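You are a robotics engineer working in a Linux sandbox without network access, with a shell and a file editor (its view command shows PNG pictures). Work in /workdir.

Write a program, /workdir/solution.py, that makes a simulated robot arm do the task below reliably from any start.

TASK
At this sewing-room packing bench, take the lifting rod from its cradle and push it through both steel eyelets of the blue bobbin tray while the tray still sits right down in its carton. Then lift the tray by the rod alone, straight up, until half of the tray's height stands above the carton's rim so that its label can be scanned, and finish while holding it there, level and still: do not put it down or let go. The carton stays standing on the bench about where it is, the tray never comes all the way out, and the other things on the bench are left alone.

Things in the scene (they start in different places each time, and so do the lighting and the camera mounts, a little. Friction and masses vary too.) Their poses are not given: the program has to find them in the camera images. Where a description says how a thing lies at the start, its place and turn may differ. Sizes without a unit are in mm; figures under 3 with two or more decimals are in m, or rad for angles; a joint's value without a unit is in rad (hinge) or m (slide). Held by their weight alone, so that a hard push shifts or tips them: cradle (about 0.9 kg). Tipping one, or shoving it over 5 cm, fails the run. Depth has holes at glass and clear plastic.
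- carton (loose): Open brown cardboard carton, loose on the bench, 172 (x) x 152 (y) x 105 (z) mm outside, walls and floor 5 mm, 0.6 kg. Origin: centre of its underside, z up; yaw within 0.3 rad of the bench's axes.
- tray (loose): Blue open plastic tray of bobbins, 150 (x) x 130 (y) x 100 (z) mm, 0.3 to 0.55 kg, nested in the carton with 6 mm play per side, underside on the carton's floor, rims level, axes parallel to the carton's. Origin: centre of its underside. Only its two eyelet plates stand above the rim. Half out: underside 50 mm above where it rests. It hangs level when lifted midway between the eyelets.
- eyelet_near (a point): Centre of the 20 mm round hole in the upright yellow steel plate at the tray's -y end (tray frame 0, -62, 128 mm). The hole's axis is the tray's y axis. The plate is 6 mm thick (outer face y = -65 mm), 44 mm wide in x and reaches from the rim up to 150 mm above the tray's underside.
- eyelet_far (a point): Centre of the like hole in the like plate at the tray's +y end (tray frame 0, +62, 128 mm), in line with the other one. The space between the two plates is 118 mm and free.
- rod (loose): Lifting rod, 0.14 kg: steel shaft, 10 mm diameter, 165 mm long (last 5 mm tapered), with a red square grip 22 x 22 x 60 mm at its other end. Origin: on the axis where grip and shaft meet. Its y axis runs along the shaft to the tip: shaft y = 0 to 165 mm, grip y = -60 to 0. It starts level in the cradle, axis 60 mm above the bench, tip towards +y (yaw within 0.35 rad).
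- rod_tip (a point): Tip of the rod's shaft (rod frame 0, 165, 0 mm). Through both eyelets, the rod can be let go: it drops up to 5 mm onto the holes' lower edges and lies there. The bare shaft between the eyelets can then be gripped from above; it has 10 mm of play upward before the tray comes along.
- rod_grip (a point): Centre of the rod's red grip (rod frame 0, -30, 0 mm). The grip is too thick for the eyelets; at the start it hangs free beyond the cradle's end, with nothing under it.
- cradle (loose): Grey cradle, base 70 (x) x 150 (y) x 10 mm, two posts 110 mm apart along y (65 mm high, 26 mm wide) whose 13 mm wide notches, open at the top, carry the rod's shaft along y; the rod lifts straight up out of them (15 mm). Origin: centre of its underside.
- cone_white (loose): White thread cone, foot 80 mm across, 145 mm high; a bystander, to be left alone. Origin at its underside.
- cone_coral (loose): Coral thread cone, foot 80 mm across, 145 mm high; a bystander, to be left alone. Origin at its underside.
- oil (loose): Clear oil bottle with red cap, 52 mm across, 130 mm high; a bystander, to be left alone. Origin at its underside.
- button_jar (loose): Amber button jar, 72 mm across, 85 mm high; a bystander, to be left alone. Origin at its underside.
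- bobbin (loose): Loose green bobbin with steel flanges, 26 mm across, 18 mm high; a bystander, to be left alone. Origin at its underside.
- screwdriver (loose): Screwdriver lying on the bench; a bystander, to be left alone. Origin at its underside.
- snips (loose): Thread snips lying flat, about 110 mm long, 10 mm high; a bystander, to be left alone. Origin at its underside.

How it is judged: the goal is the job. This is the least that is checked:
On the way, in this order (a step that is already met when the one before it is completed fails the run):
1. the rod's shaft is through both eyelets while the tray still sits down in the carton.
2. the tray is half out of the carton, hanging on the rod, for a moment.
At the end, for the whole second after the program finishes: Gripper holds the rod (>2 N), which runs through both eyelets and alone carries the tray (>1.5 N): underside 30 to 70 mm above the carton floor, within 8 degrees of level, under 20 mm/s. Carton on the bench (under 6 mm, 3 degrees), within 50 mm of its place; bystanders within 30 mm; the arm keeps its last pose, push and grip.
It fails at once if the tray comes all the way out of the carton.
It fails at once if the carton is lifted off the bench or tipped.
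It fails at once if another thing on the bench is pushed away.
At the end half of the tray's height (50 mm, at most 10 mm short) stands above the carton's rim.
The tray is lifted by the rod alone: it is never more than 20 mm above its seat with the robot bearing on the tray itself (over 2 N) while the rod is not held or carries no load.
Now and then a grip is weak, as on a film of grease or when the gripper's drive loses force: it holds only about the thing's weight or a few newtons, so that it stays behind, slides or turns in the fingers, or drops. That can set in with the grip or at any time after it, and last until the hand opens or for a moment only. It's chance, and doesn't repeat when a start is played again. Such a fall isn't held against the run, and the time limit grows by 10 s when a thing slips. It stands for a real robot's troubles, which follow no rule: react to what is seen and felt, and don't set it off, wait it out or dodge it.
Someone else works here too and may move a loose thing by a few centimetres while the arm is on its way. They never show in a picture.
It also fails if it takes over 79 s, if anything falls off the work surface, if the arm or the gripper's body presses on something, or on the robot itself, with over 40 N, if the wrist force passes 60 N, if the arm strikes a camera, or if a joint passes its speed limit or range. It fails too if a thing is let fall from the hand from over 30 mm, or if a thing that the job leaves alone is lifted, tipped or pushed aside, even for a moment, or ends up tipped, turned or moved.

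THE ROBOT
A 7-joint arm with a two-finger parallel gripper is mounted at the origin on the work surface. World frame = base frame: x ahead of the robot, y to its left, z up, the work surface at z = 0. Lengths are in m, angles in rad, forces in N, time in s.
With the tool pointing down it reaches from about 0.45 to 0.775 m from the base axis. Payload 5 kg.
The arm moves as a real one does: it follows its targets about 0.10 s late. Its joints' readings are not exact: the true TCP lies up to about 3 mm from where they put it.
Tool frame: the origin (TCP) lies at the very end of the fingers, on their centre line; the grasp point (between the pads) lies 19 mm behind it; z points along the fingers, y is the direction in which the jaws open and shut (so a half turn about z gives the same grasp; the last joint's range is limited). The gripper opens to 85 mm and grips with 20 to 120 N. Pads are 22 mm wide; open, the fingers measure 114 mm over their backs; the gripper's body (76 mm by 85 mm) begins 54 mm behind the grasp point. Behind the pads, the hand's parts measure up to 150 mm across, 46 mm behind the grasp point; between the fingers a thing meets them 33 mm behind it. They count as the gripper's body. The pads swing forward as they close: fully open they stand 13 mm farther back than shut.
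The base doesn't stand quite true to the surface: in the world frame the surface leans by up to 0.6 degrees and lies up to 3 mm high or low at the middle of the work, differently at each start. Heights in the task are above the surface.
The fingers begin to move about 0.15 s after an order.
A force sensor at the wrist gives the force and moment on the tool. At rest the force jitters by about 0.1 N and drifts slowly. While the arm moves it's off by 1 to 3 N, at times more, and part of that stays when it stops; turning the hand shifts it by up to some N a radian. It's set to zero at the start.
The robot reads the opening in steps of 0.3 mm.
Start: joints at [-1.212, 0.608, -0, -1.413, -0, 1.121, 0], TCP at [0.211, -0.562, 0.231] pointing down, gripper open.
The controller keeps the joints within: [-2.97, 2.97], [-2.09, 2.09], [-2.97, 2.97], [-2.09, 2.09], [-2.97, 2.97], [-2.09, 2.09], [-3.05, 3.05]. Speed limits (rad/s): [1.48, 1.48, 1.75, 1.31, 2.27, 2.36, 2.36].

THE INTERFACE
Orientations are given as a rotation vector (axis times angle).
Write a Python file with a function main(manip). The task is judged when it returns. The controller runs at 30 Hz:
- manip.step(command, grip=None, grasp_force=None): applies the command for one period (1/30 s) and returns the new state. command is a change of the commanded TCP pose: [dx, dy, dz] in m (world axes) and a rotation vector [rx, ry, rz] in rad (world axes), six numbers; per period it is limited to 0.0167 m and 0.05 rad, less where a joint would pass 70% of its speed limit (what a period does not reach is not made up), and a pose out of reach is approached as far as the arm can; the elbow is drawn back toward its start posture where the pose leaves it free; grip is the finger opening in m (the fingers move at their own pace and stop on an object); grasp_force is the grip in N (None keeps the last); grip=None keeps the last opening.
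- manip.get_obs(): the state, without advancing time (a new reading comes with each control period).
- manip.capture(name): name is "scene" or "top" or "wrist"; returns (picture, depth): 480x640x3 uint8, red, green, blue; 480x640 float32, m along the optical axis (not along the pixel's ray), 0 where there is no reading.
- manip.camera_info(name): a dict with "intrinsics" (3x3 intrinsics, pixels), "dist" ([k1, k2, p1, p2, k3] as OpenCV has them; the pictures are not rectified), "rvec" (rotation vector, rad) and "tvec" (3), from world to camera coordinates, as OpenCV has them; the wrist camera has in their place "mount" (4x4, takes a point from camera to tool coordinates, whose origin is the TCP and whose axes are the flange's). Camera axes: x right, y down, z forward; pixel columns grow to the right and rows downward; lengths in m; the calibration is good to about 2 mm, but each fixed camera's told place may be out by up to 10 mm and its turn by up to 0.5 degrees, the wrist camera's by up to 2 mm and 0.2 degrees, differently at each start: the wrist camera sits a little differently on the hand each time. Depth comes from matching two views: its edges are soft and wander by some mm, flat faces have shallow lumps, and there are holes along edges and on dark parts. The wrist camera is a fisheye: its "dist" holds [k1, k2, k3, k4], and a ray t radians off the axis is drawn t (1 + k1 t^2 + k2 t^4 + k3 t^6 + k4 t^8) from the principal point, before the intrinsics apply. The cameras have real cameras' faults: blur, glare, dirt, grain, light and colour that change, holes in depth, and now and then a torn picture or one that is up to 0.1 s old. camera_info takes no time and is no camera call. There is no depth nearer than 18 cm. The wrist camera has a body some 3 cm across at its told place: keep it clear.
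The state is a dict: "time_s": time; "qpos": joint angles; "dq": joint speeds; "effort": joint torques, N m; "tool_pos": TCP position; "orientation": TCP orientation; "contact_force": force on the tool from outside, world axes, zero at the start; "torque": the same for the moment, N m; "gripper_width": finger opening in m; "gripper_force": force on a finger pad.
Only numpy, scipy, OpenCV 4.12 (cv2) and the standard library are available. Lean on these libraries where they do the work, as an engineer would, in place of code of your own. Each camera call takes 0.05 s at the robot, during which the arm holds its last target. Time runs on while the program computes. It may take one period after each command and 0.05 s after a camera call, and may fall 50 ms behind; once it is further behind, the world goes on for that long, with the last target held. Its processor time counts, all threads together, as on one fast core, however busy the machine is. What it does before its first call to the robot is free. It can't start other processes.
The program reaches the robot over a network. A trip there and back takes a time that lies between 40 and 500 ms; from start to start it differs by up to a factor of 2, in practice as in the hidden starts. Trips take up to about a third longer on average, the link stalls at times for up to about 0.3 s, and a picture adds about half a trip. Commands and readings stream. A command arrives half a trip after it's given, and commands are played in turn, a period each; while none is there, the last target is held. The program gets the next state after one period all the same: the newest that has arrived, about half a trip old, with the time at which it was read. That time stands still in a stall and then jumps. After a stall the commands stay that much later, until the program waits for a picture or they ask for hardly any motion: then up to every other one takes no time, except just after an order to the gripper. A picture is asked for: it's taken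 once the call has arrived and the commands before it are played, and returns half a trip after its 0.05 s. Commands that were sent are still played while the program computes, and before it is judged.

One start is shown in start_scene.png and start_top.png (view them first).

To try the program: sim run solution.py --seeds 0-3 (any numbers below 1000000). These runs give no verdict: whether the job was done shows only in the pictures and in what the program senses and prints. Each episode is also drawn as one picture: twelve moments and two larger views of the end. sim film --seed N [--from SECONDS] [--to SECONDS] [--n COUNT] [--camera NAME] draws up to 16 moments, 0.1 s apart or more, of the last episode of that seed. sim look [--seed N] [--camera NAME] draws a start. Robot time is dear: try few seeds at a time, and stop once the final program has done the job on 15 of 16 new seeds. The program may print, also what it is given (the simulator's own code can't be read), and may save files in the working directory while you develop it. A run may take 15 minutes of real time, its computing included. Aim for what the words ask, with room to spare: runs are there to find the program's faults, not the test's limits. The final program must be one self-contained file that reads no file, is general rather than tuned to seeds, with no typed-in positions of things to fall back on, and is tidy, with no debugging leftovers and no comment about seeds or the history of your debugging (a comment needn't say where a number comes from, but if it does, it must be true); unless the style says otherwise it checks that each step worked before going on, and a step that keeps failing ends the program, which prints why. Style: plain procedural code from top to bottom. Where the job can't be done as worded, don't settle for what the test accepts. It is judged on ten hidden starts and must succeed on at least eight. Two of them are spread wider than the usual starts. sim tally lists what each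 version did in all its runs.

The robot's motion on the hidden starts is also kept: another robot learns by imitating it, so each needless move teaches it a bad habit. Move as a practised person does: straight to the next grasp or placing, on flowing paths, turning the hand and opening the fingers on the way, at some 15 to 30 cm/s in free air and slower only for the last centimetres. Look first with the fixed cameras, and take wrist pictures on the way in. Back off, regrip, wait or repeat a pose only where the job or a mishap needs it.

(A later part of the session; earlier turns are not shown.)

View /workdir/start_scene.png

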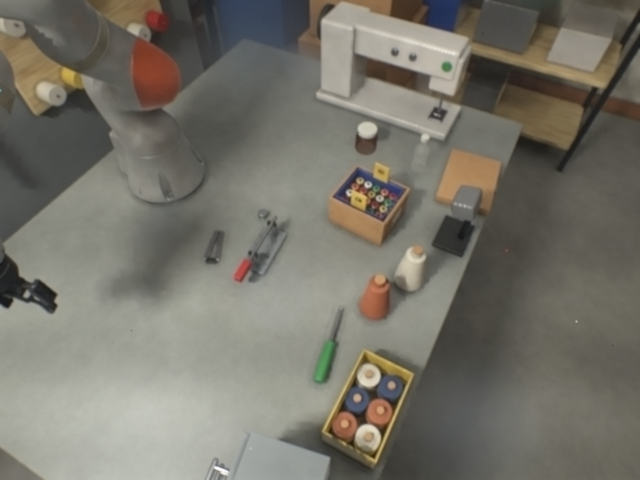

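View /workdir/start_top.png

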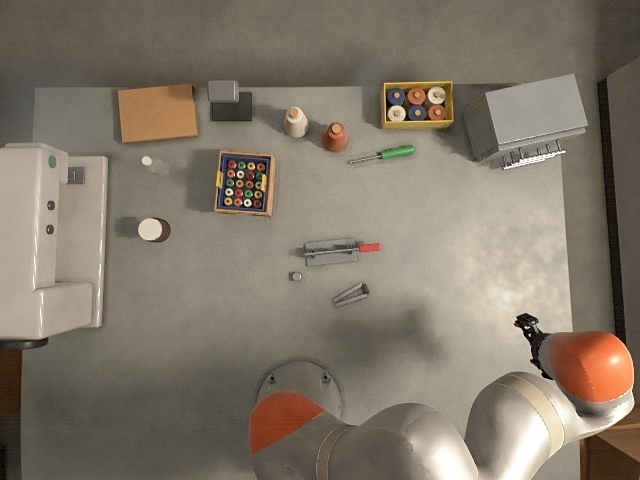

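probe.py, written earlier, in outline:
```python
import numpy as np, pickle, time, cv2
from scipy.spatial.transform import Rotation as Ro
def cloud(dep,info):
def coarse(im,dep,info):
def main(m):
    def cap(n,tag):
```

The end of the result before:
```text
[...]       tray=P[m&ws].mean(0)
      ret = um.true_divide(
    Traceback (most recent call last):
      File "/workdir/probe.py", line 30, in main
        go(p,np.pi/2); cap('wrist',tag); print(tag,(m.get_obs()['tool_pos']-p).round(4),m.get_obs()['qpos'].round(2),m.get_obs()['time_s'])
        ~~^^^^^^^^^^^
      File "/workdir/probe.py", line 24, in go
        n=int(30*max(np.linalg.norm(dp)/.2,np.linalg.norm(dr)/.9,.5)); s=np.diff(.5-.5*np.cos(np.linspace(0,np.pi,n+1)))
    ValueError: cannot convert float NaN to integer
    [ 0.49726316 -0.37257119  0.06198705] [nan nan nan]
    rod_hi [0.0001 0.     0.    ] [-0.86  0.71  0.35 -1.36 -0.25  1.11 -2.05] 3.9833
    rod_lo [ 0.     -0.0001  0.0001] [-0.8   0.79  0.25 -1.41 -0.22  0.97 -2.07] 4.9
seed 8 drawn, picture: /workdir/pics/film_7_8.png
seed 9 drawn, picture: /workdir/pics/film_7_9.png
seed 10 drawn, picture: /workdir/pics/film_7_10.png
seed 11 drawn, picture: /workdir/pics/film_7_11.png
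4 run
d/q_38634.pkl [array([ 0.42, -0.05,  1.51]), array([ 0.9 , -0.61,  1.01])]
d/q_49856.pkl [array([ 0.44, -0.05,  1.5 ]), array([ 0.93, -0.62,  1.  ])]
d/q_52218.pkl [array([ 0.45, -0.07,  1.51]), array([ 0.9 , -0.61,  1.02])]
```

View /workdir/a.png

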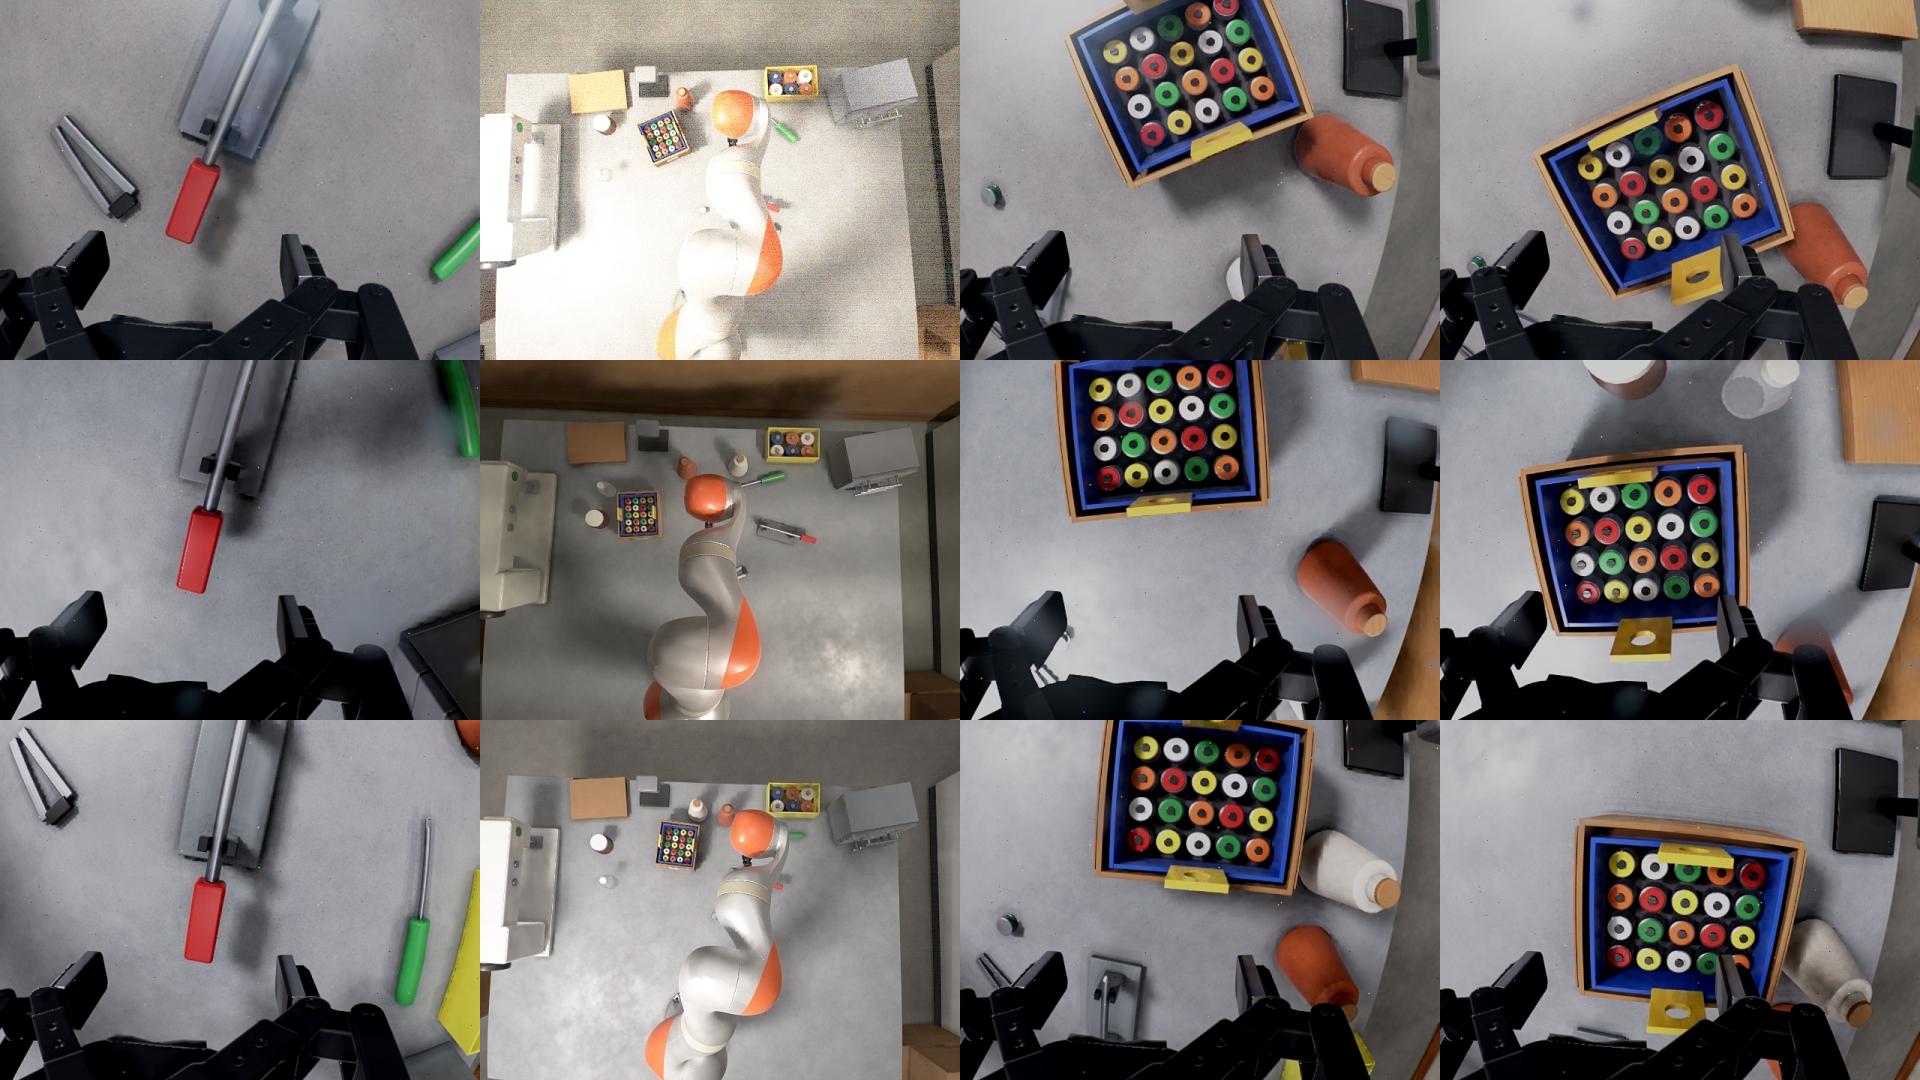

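```bash
cd /workdir; cat > probe0.py <<'E'
import numpy as np, pickle
def main(m):
    D=[]
    for n in ['top','scene']:
        a,d=m.capture(n); D.append(dict(n=n,tag='start',im=a,dep=d,info=m.camera_info(n),o=m.get_obs()))
    k=abs(D[0]['info']['tvec'][0])*1e6; print(int(k))
    pickle.dump((D,[]),open('d/s_%d.pkl'%k,'wb'))
E
sim run probe0.py --seeds 11,6,13,7 | grep -v peaks; python3 -c "
import cv2,numpy as np,pickle,glob
from probe import cloud
r=[]
for f in sorted(glob.glob('d/[qs]_*')):
    D,L=pickle.load(open(f,'rb')); d=D[0]; P=cloud(d['dep'],d['info'])
    h=cv2.applyColorMap(np.uint8(np.clip((P[...,2]+.02)/.2,0,1)*255),cv2.COLORMAP_TURBO); h[d['dep']==0]=0
    w=np.s_[130:300,150:470]
    r.append(cv2.resize(np.hstack([d['im'][...,::-1][w],h[w]]),None,fx=3,fy=3,interpolation=cv2.INTER_CUBIC))
cv2.imwrite('a.png',np.vstack(r[:3]));cv2.imwrite('b.png',np.vstack(r[3:]))
"
```

View /workdir/a.png

View /workdir/b.png

```text
seed 11: ran (1.7 s)
  printed:
    45376
seed 6: ran (1.84 s)
  printed:
    84534
seed 13: ran (1.72 s)
  printed:
    47387
seed 7: ran (1.81 s)
  printed:
    65271
4 run
```

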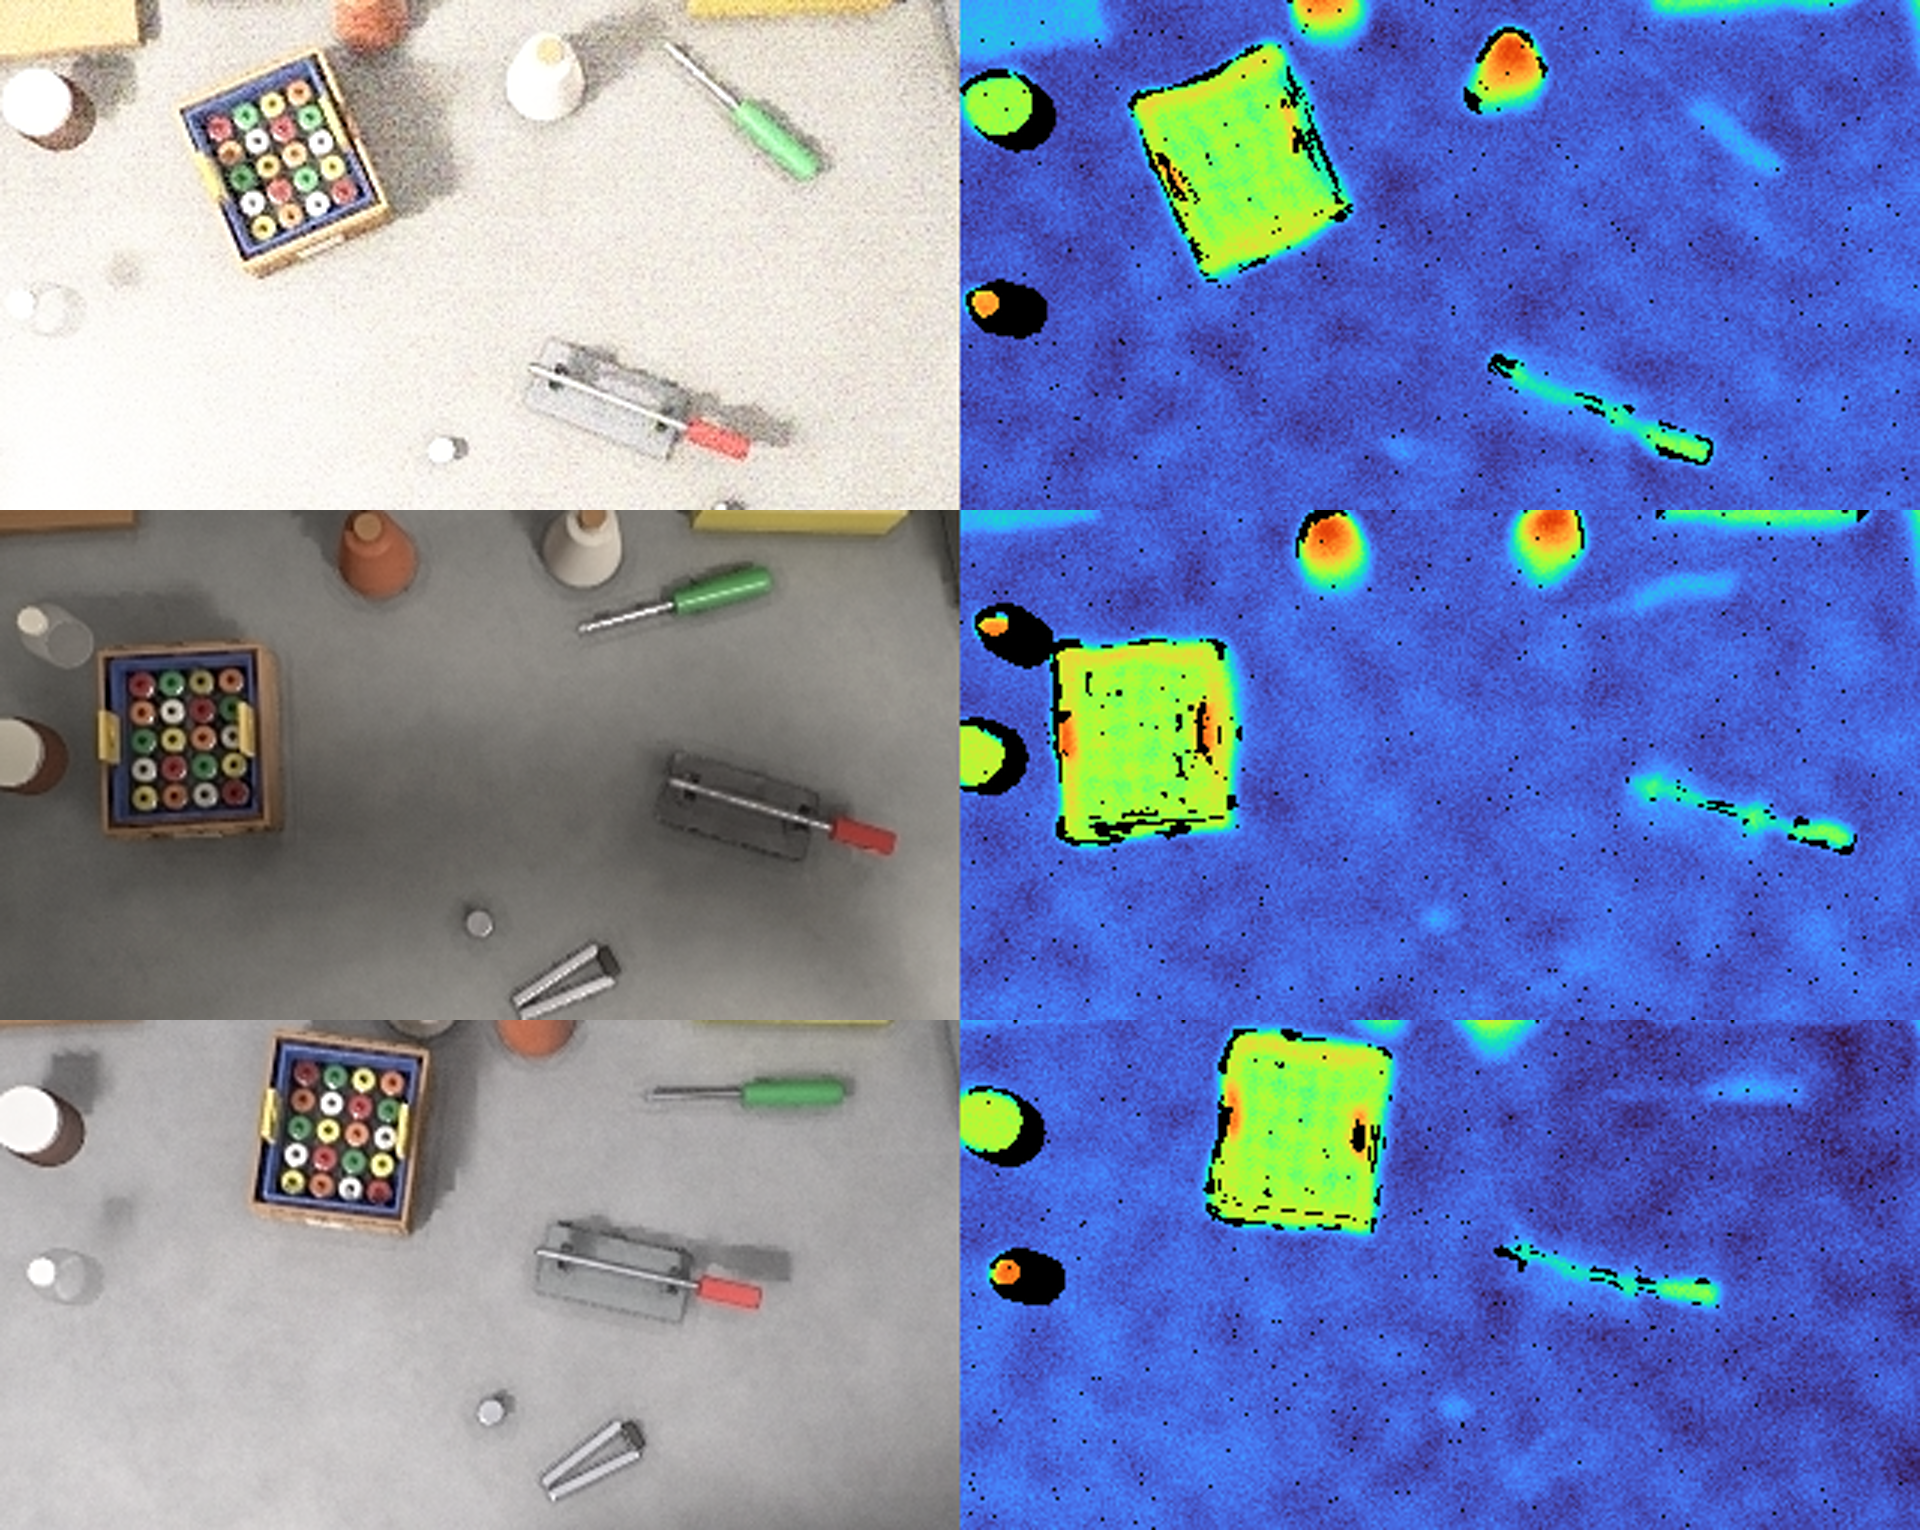

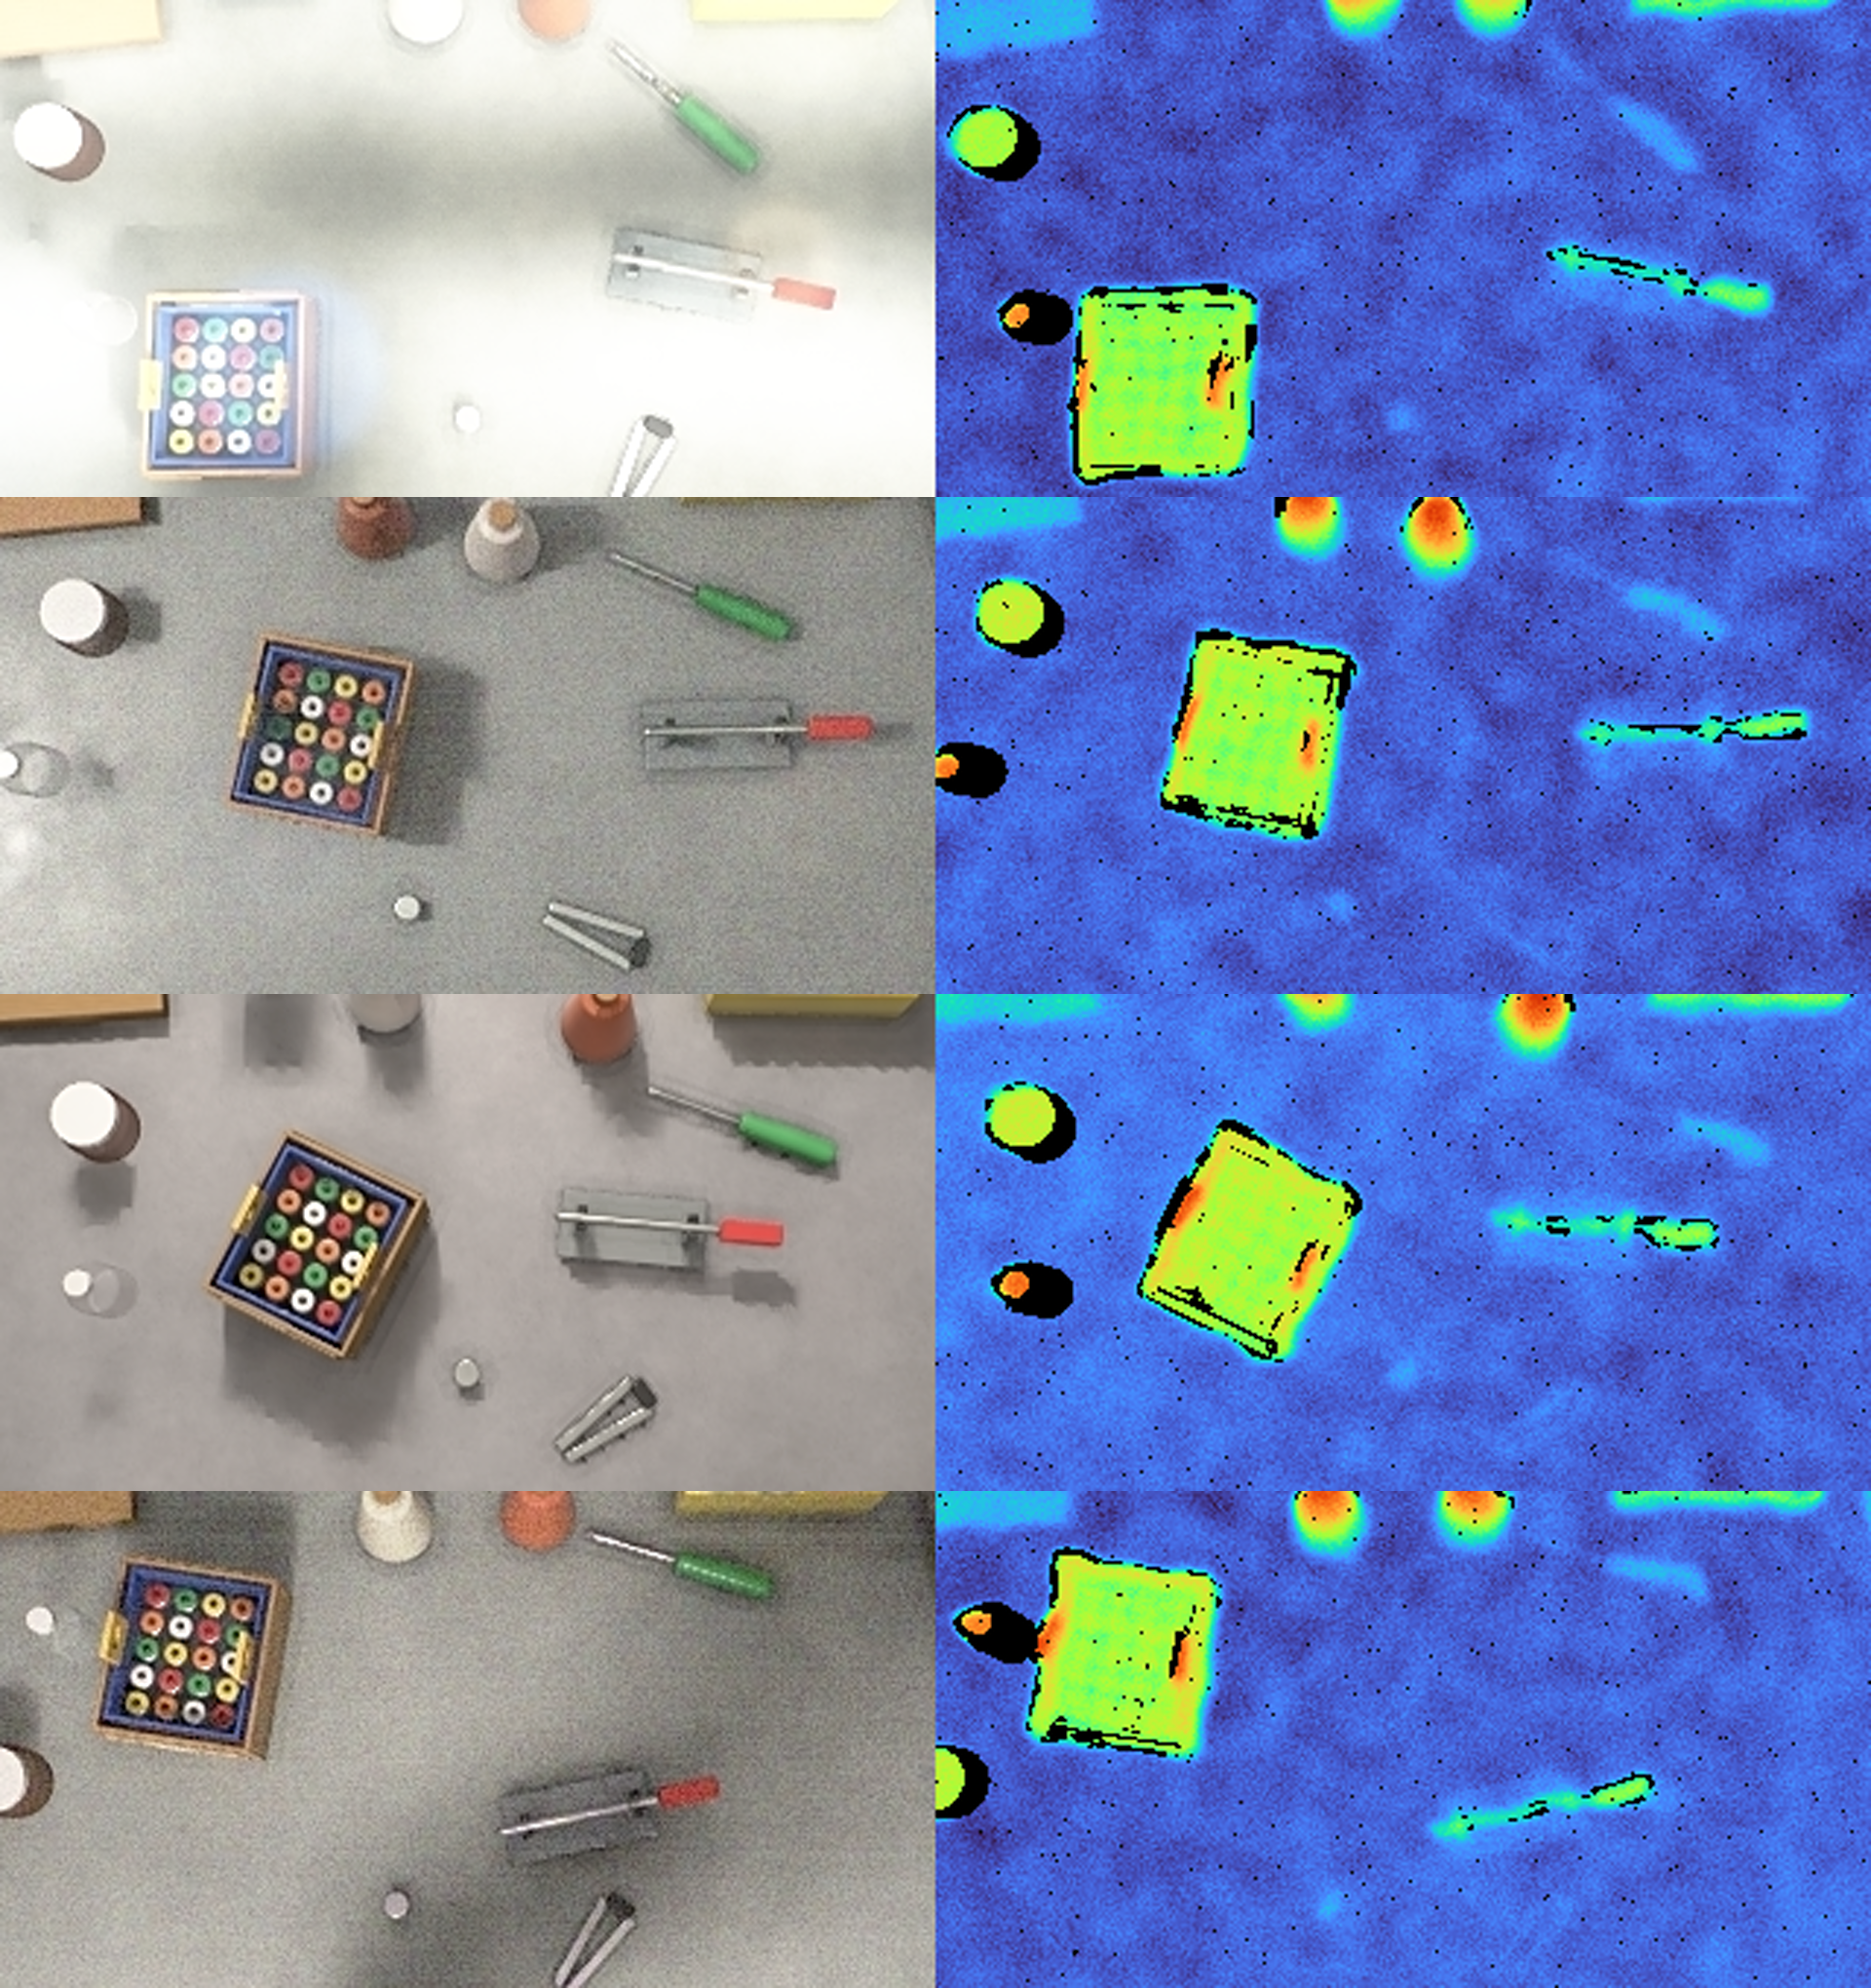

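```bash
cd /workdir; cat > an.py <<'E'
import cv2,numpy as np,pickle,glob
from scipy.spatial.transform import Rotation as Ro
from probe import cloud
np.set_printoptions(precision=2,suppress=True,linewidth=160)
v,u=np.mgrid[:480,:640]; rows=[]
def plane(P):
    P=P[abs(P[:,2])<.025]; k=np.ones(len(P),bool)
    for t in (.008,.005,.003,.003):
        c=np.linalg.lstsq(np.c_[P[k,:2],np.ones(k.sum())],P[k,2],rcond=None)[0]; r=P[:,2]-P[:,:2]@c[:2]-c[2]; k=abs(r)<max(t,2*r[k].std())
    return c,r[k].std()
for f in sorted(glob.glob('d/q_*')):
    D,L=pickle.load(open(f,'rb')); row=[]
    for d in D:
        i=d['info']
        if d['n']=='wrist':
            n=cv2.fisheye.undistortPoints(np.float32(np.dstack([u,v])).reshape(-1,1,2),i['intrinsics'],i['dist']).reshape(480,640,2)
            P=np.dstack([n,np.ones((480,640))])*d['dep'][...,None]; P=P@i['mount'][:3,:3].T+i['mount'][:3,3]
            P=P@Ro.from_rotvec(d['o']['orientation']).as_matrix().T+d['o']['tool_pos']
        else: P=cloud(d['dep'],i)
        c,s=plane(P[(d['dep']>0)&(P[...,0]>.2)&(P[...,0]<.8)&(abs(P[...,1])<.6)][::5]); t=d['o']['tool_pos']
        print(d['n'],d['tag'],'slope mrad',c[:2]*1e3,'z@tcp %.1f z@mid %.1f sd %.1f'%((c@[t[0],t[1],1])*1e3,c@[.6,0,1]*1e3,s*1e3),t)
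        if d['tag'] in('rod_hi','rod_lo','tray_b'):
            H=P[...,2]-P[...,:2]@c[:2]-c[2]
            h=cv2.applyColorMap(np.uint8(np.clip((H+.01)/.11,0,1)*255),cv2.COLORMAP_TURBO); h[d['dep']==0]=0; row.append(h)
    rows.append(np.hstack(row))
for o in L[::6]: print('%.2f'%o['time_s'],o['tool_pos'],o['contact_force'],o['torque']*100)
cv2.imwrite('a.png',np.vstack(rows))
E
python3 an.py
```

View /workdir/a.png

```text
top start slope mrad [-3.84 -4.08] z@tcp 3.9 z@mid 0.1 sd 3.4 [ 0.21 -0.56  0.23]
scene start slope mrad [-4.52  3.81] z@tcp 4.8 z@mid 5.2 sd 2.3 [ 0.21 -0.56  0.23]
wrist rod_hi slope mrad [-9.05 -2.33] z@tcp 4.8 z@mid 2.3 sd 0.8 [ 0.39 -0.26  0.2 ]
wrist rod_lo slope mrad [-9.44 -3.09] z@tcp 4.3 z@mid 1.5 sd 0.7 [ 0.39 -0.26  0.13]
wrist mid slope mrad [-8.91 -4.91] z@tcp 2.6 z@mid 2.4 sd 0.8 [ 0.64 -0.11  0.2 ]
top mid slope mrad [-3.51 -4.2 ] z@tcp 0.7 z@mid 0.4 sd 3.6 [ 0.64 -0.11  0.2 ]
scene mid slope mrad [-4.48  3.17] z@tcp 4.5 z@mid 5.0 sd 2.3 [ 0.64 -0.11  0.2 ]
wrist tray_a slope mrad [-7.64 -5.03] z@tcp 2.1 z@mid 2.7 sd 0.8 [0.64 0.06 0.22]
wrist tray_b slope mrad [-6.97 -5.59] z@tcp 1.6 z@mid 2.8 sd 0.8 [0.64 0.16 0.19]
top start slope mrad [-2.51  0.26] z@tcp 3.3 z@mid 2.5 sd 3.5 [ 0.21 -0.56  0.23]
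scene start slope mrad [ 2.82 -7.  ] z@tcp -3.2 z@mid -6.1 sd 2.4 [ 0.21 -0.56  0.23]
wrist rod_hi slope mrad [-5.62 -3.16] z@tcp 2.5 z@mid 0.6 sd 0.8 [ 0.5  -0.43  0.2 ]
wrist rod_lo slope mrad [-5.64 -3.67] z@tcp 2.4 z@mid 0.3 sd 0.7 [ 0.5  -0.43  0.13]
wrist mid slope mrad [-4.17 -4.42] z@tcp 2.1 z@mid 1.8 sd 0.8 [ 0.58 -0.04  0.2 ]
top mid slope mrad [-2.99 -0.58] z@tcp 2.6 z@mid 2.6 sd 3.5 [ 0.58 -0.04  0.2 ]
scene mid slope mrad [ 2.03 -6.74] z@tcp -5.9 z@mid -6.1 sd 2.3 [ 0.58 -0.04  0.2 ]
wrist tray_a slope mrad [-3.1  -4.92] z@tcp 2.1 z@mid 2.7 sd 0.8 [0.58 0.13 0.22]
wrist tray_b slope mrad [-2.21 -5.27] z@tcp 1.9 z@mid 3.1 sd 0.8 [0.58 0.23 0.19]
top start slope mrad [-8.25  9.9 ] z@tcp -2.2 z@mid 0.2 sd 3.6 [ 0.21 -0.56  0.23]
scene start slope mrad [-3.28  7.39] z@tcp 5.2 z@mid 8.0 sd 2.3 [ 0.21 -0.56  0.23]
wrist rod_hi slope mrad [-11.81   1.82] z@tcp 1.1 z@mid 0.7 sd 0.8 [ 0.52 -0.29  0.2 ]
wrist rod_lo slope mrad [-12.11   1.42] z@tcp 1.1 z@mid 0.5 sd 0.8 [ 0.52 -0.29  0.13]
wrist mid slope mrad [-11.59   0.35] z@tcp 0.9 z@mid 1.4 sd 0.8 [ 0.64 -0.17  0.2 ]
top mid slope mrad [-8.68  9.96] z@tcp -1.9 z@mid 0.1 sd 3.5 [ 0.64 -0.17  0.2 ]
scene mid slope mrad [-3.08  8.3 ] z@tcp 6.8 z@mid 8.3 sd 2.3 [ 0.64 -0.17  0.2 ]
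wrist tray_a slope mrad [-10.53  -0.05] z@tcp 1.6 z@mid 2.0 sd 0.8 [0.64 0.   0.22]
wrist tray_b slope mrad [-9.49 -0.7 ] z@tcp 2.0 z@mid 2.5 sd 0.8 [0.64 0.1  0.19]
0.58 [ 0.21 -0.56  0.23] [ 0.06 -0.   -0.03] [-0.33 -0.06 -0.25]
0.78 [ 0.21 -0.56  0.23] [-0.03 -0.16 -0.15] [-0.48  0.07  0.07]
0.91 [ 0.21 -0.56  0.23] [-0.24 -0.25 -0.09] [-1.1   1.92 -1.12]
1.16 [ 0.22 -0.56  0.23] [-0.02 -0.39  0.13] [-0.62 -0.92 -0.24]
1.38 [ 0.23 -0.55  0.23] [-0.91 -0.72  0.35] [0.22 1.84 2.73]
1.58 [ 0.25 -0.53  0.23] [-0.12 -0.91 -0.29] [-0.55  0.39  1.44]
1.78 [ 0.27 -0.51  0.23] [-0.51 -0.9   0.51] [1.24 1.69 2.24]
1.98 [ 0.3  -0.49  0.22] [-0.26 -0.53 -0.01] [ 1.15 -0.23  2.17]
2.18 [ 0.32 -0.46  0.22] [ 0.37 -1.96  0.09] [ 3.06 -0.17  5.54]
2.38 [ 0.36 -0.44  0.22] [ 0.44 -1.64 -0.31] [3.85 1.84 4.41]
2.58 [ 0.39 -0.41  0.21] [ 1.39 -2.08  0.74] [3.51 2.29 5.02]
2.78 [ 0.42 -0.38  0.21] [ 1.18 -1.51 -0.3 ] [3.87 2.27 5.1 ]
2.98 [ 0.45 -0.36  0.21] [ 2.05 -1.13  0.3 ] [4.63 3.17 4.63]
3.18 [ 0.47 -0.33  0.2 ] [ 1.49 -1.68 -0.68] [3.37 1.84 6.17]
3.38 [ 0.49 -0.32  0.2 ] [ 2.59 -0.65 -0.17] [2.57 2.98 4.62]
3.58 [ 0.51 -0.3   0.2 ] [ 2.73 -1.13 -0.22] [1.41 4.26 3.37]
3.78 [ 0.52 -0.29  0.2 ] [ 2.84 -1.02  0.23] [3.56 2.89 3.14]
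4.38 [ 0.52 -0.29  0.2 ] [ 2.56 -1.03 -0.04] [1.9  4.95 3.68]
4.58 [ 0.52 -0.29  0.19] [ 2.51 -1.62  2.3 ] [0.78 4.81 3.14]
4.78 [ 0.52 -0.29  0.15] [ 2.1  -0.93 -0.89] [1.67 4.37 4.02]
5.49 [ 0.52 -0.29  0.13] [ 2.48 -0.9  -0.01] [3.05 4.43 2.23]
5.69 [ 0.52 -0.29  0.13] [ 1.83 -1.64 -0.35] [-2.79  8.54  2.22]
5.89 [ 0.53 -0.29  0.13] [ 1.04 -2.42 -1.13] [-6.37 12.8   2.48]
6.10 [ 0.56 -0.26  0.15] [ 1.   -2.09 -0.04] [-2.55  8.85  1.46]
6.30 [ 0.6  -0.21  0.17] [ 2.79 -1.24 -0.56] [3.54 1.99 3.64]
6.49 [ 0.63 -0.18  0.19] [3.46 0.03 0.45] [ 8.91 -0.86  2.82]
7.64 [ 0.64 -0.17  0.2 ] [ 2.43 -1.17 -0.08] [2.39 4.87 2.68]
7.84 [ 0.64 -0.16  0.2 ] [ 2.81 -3.57  0.13] [-9.9   4.47  3.01]
8.03 [ 0.64 -0.12  0.21] [ 2.37 -2.85 -0.37] [-3.23  5.61  2.36]
8.24 [ 0.64 -0.05  0.21] [1.93 0.2  0.68] [6.93 5.31 4.12]
8.42 [ 0.64 -0.01  0.22] [1.89 1.14 0.36] [13.71  4.4   2.67]
8.94 [0.64 0.   0.22] [ 2.4  -1.18  0.08] [-0.04  4.26  1.8 ]
9.13 [0.64 0.01 0.22] [ 2.82 -4.12  0.74] [-15.19   3.79   2.01]
9.34 [0.64 0.06 0.2 ] [ 2.63 -1.16 -0.58] [6.36 4.48 3.97]
```

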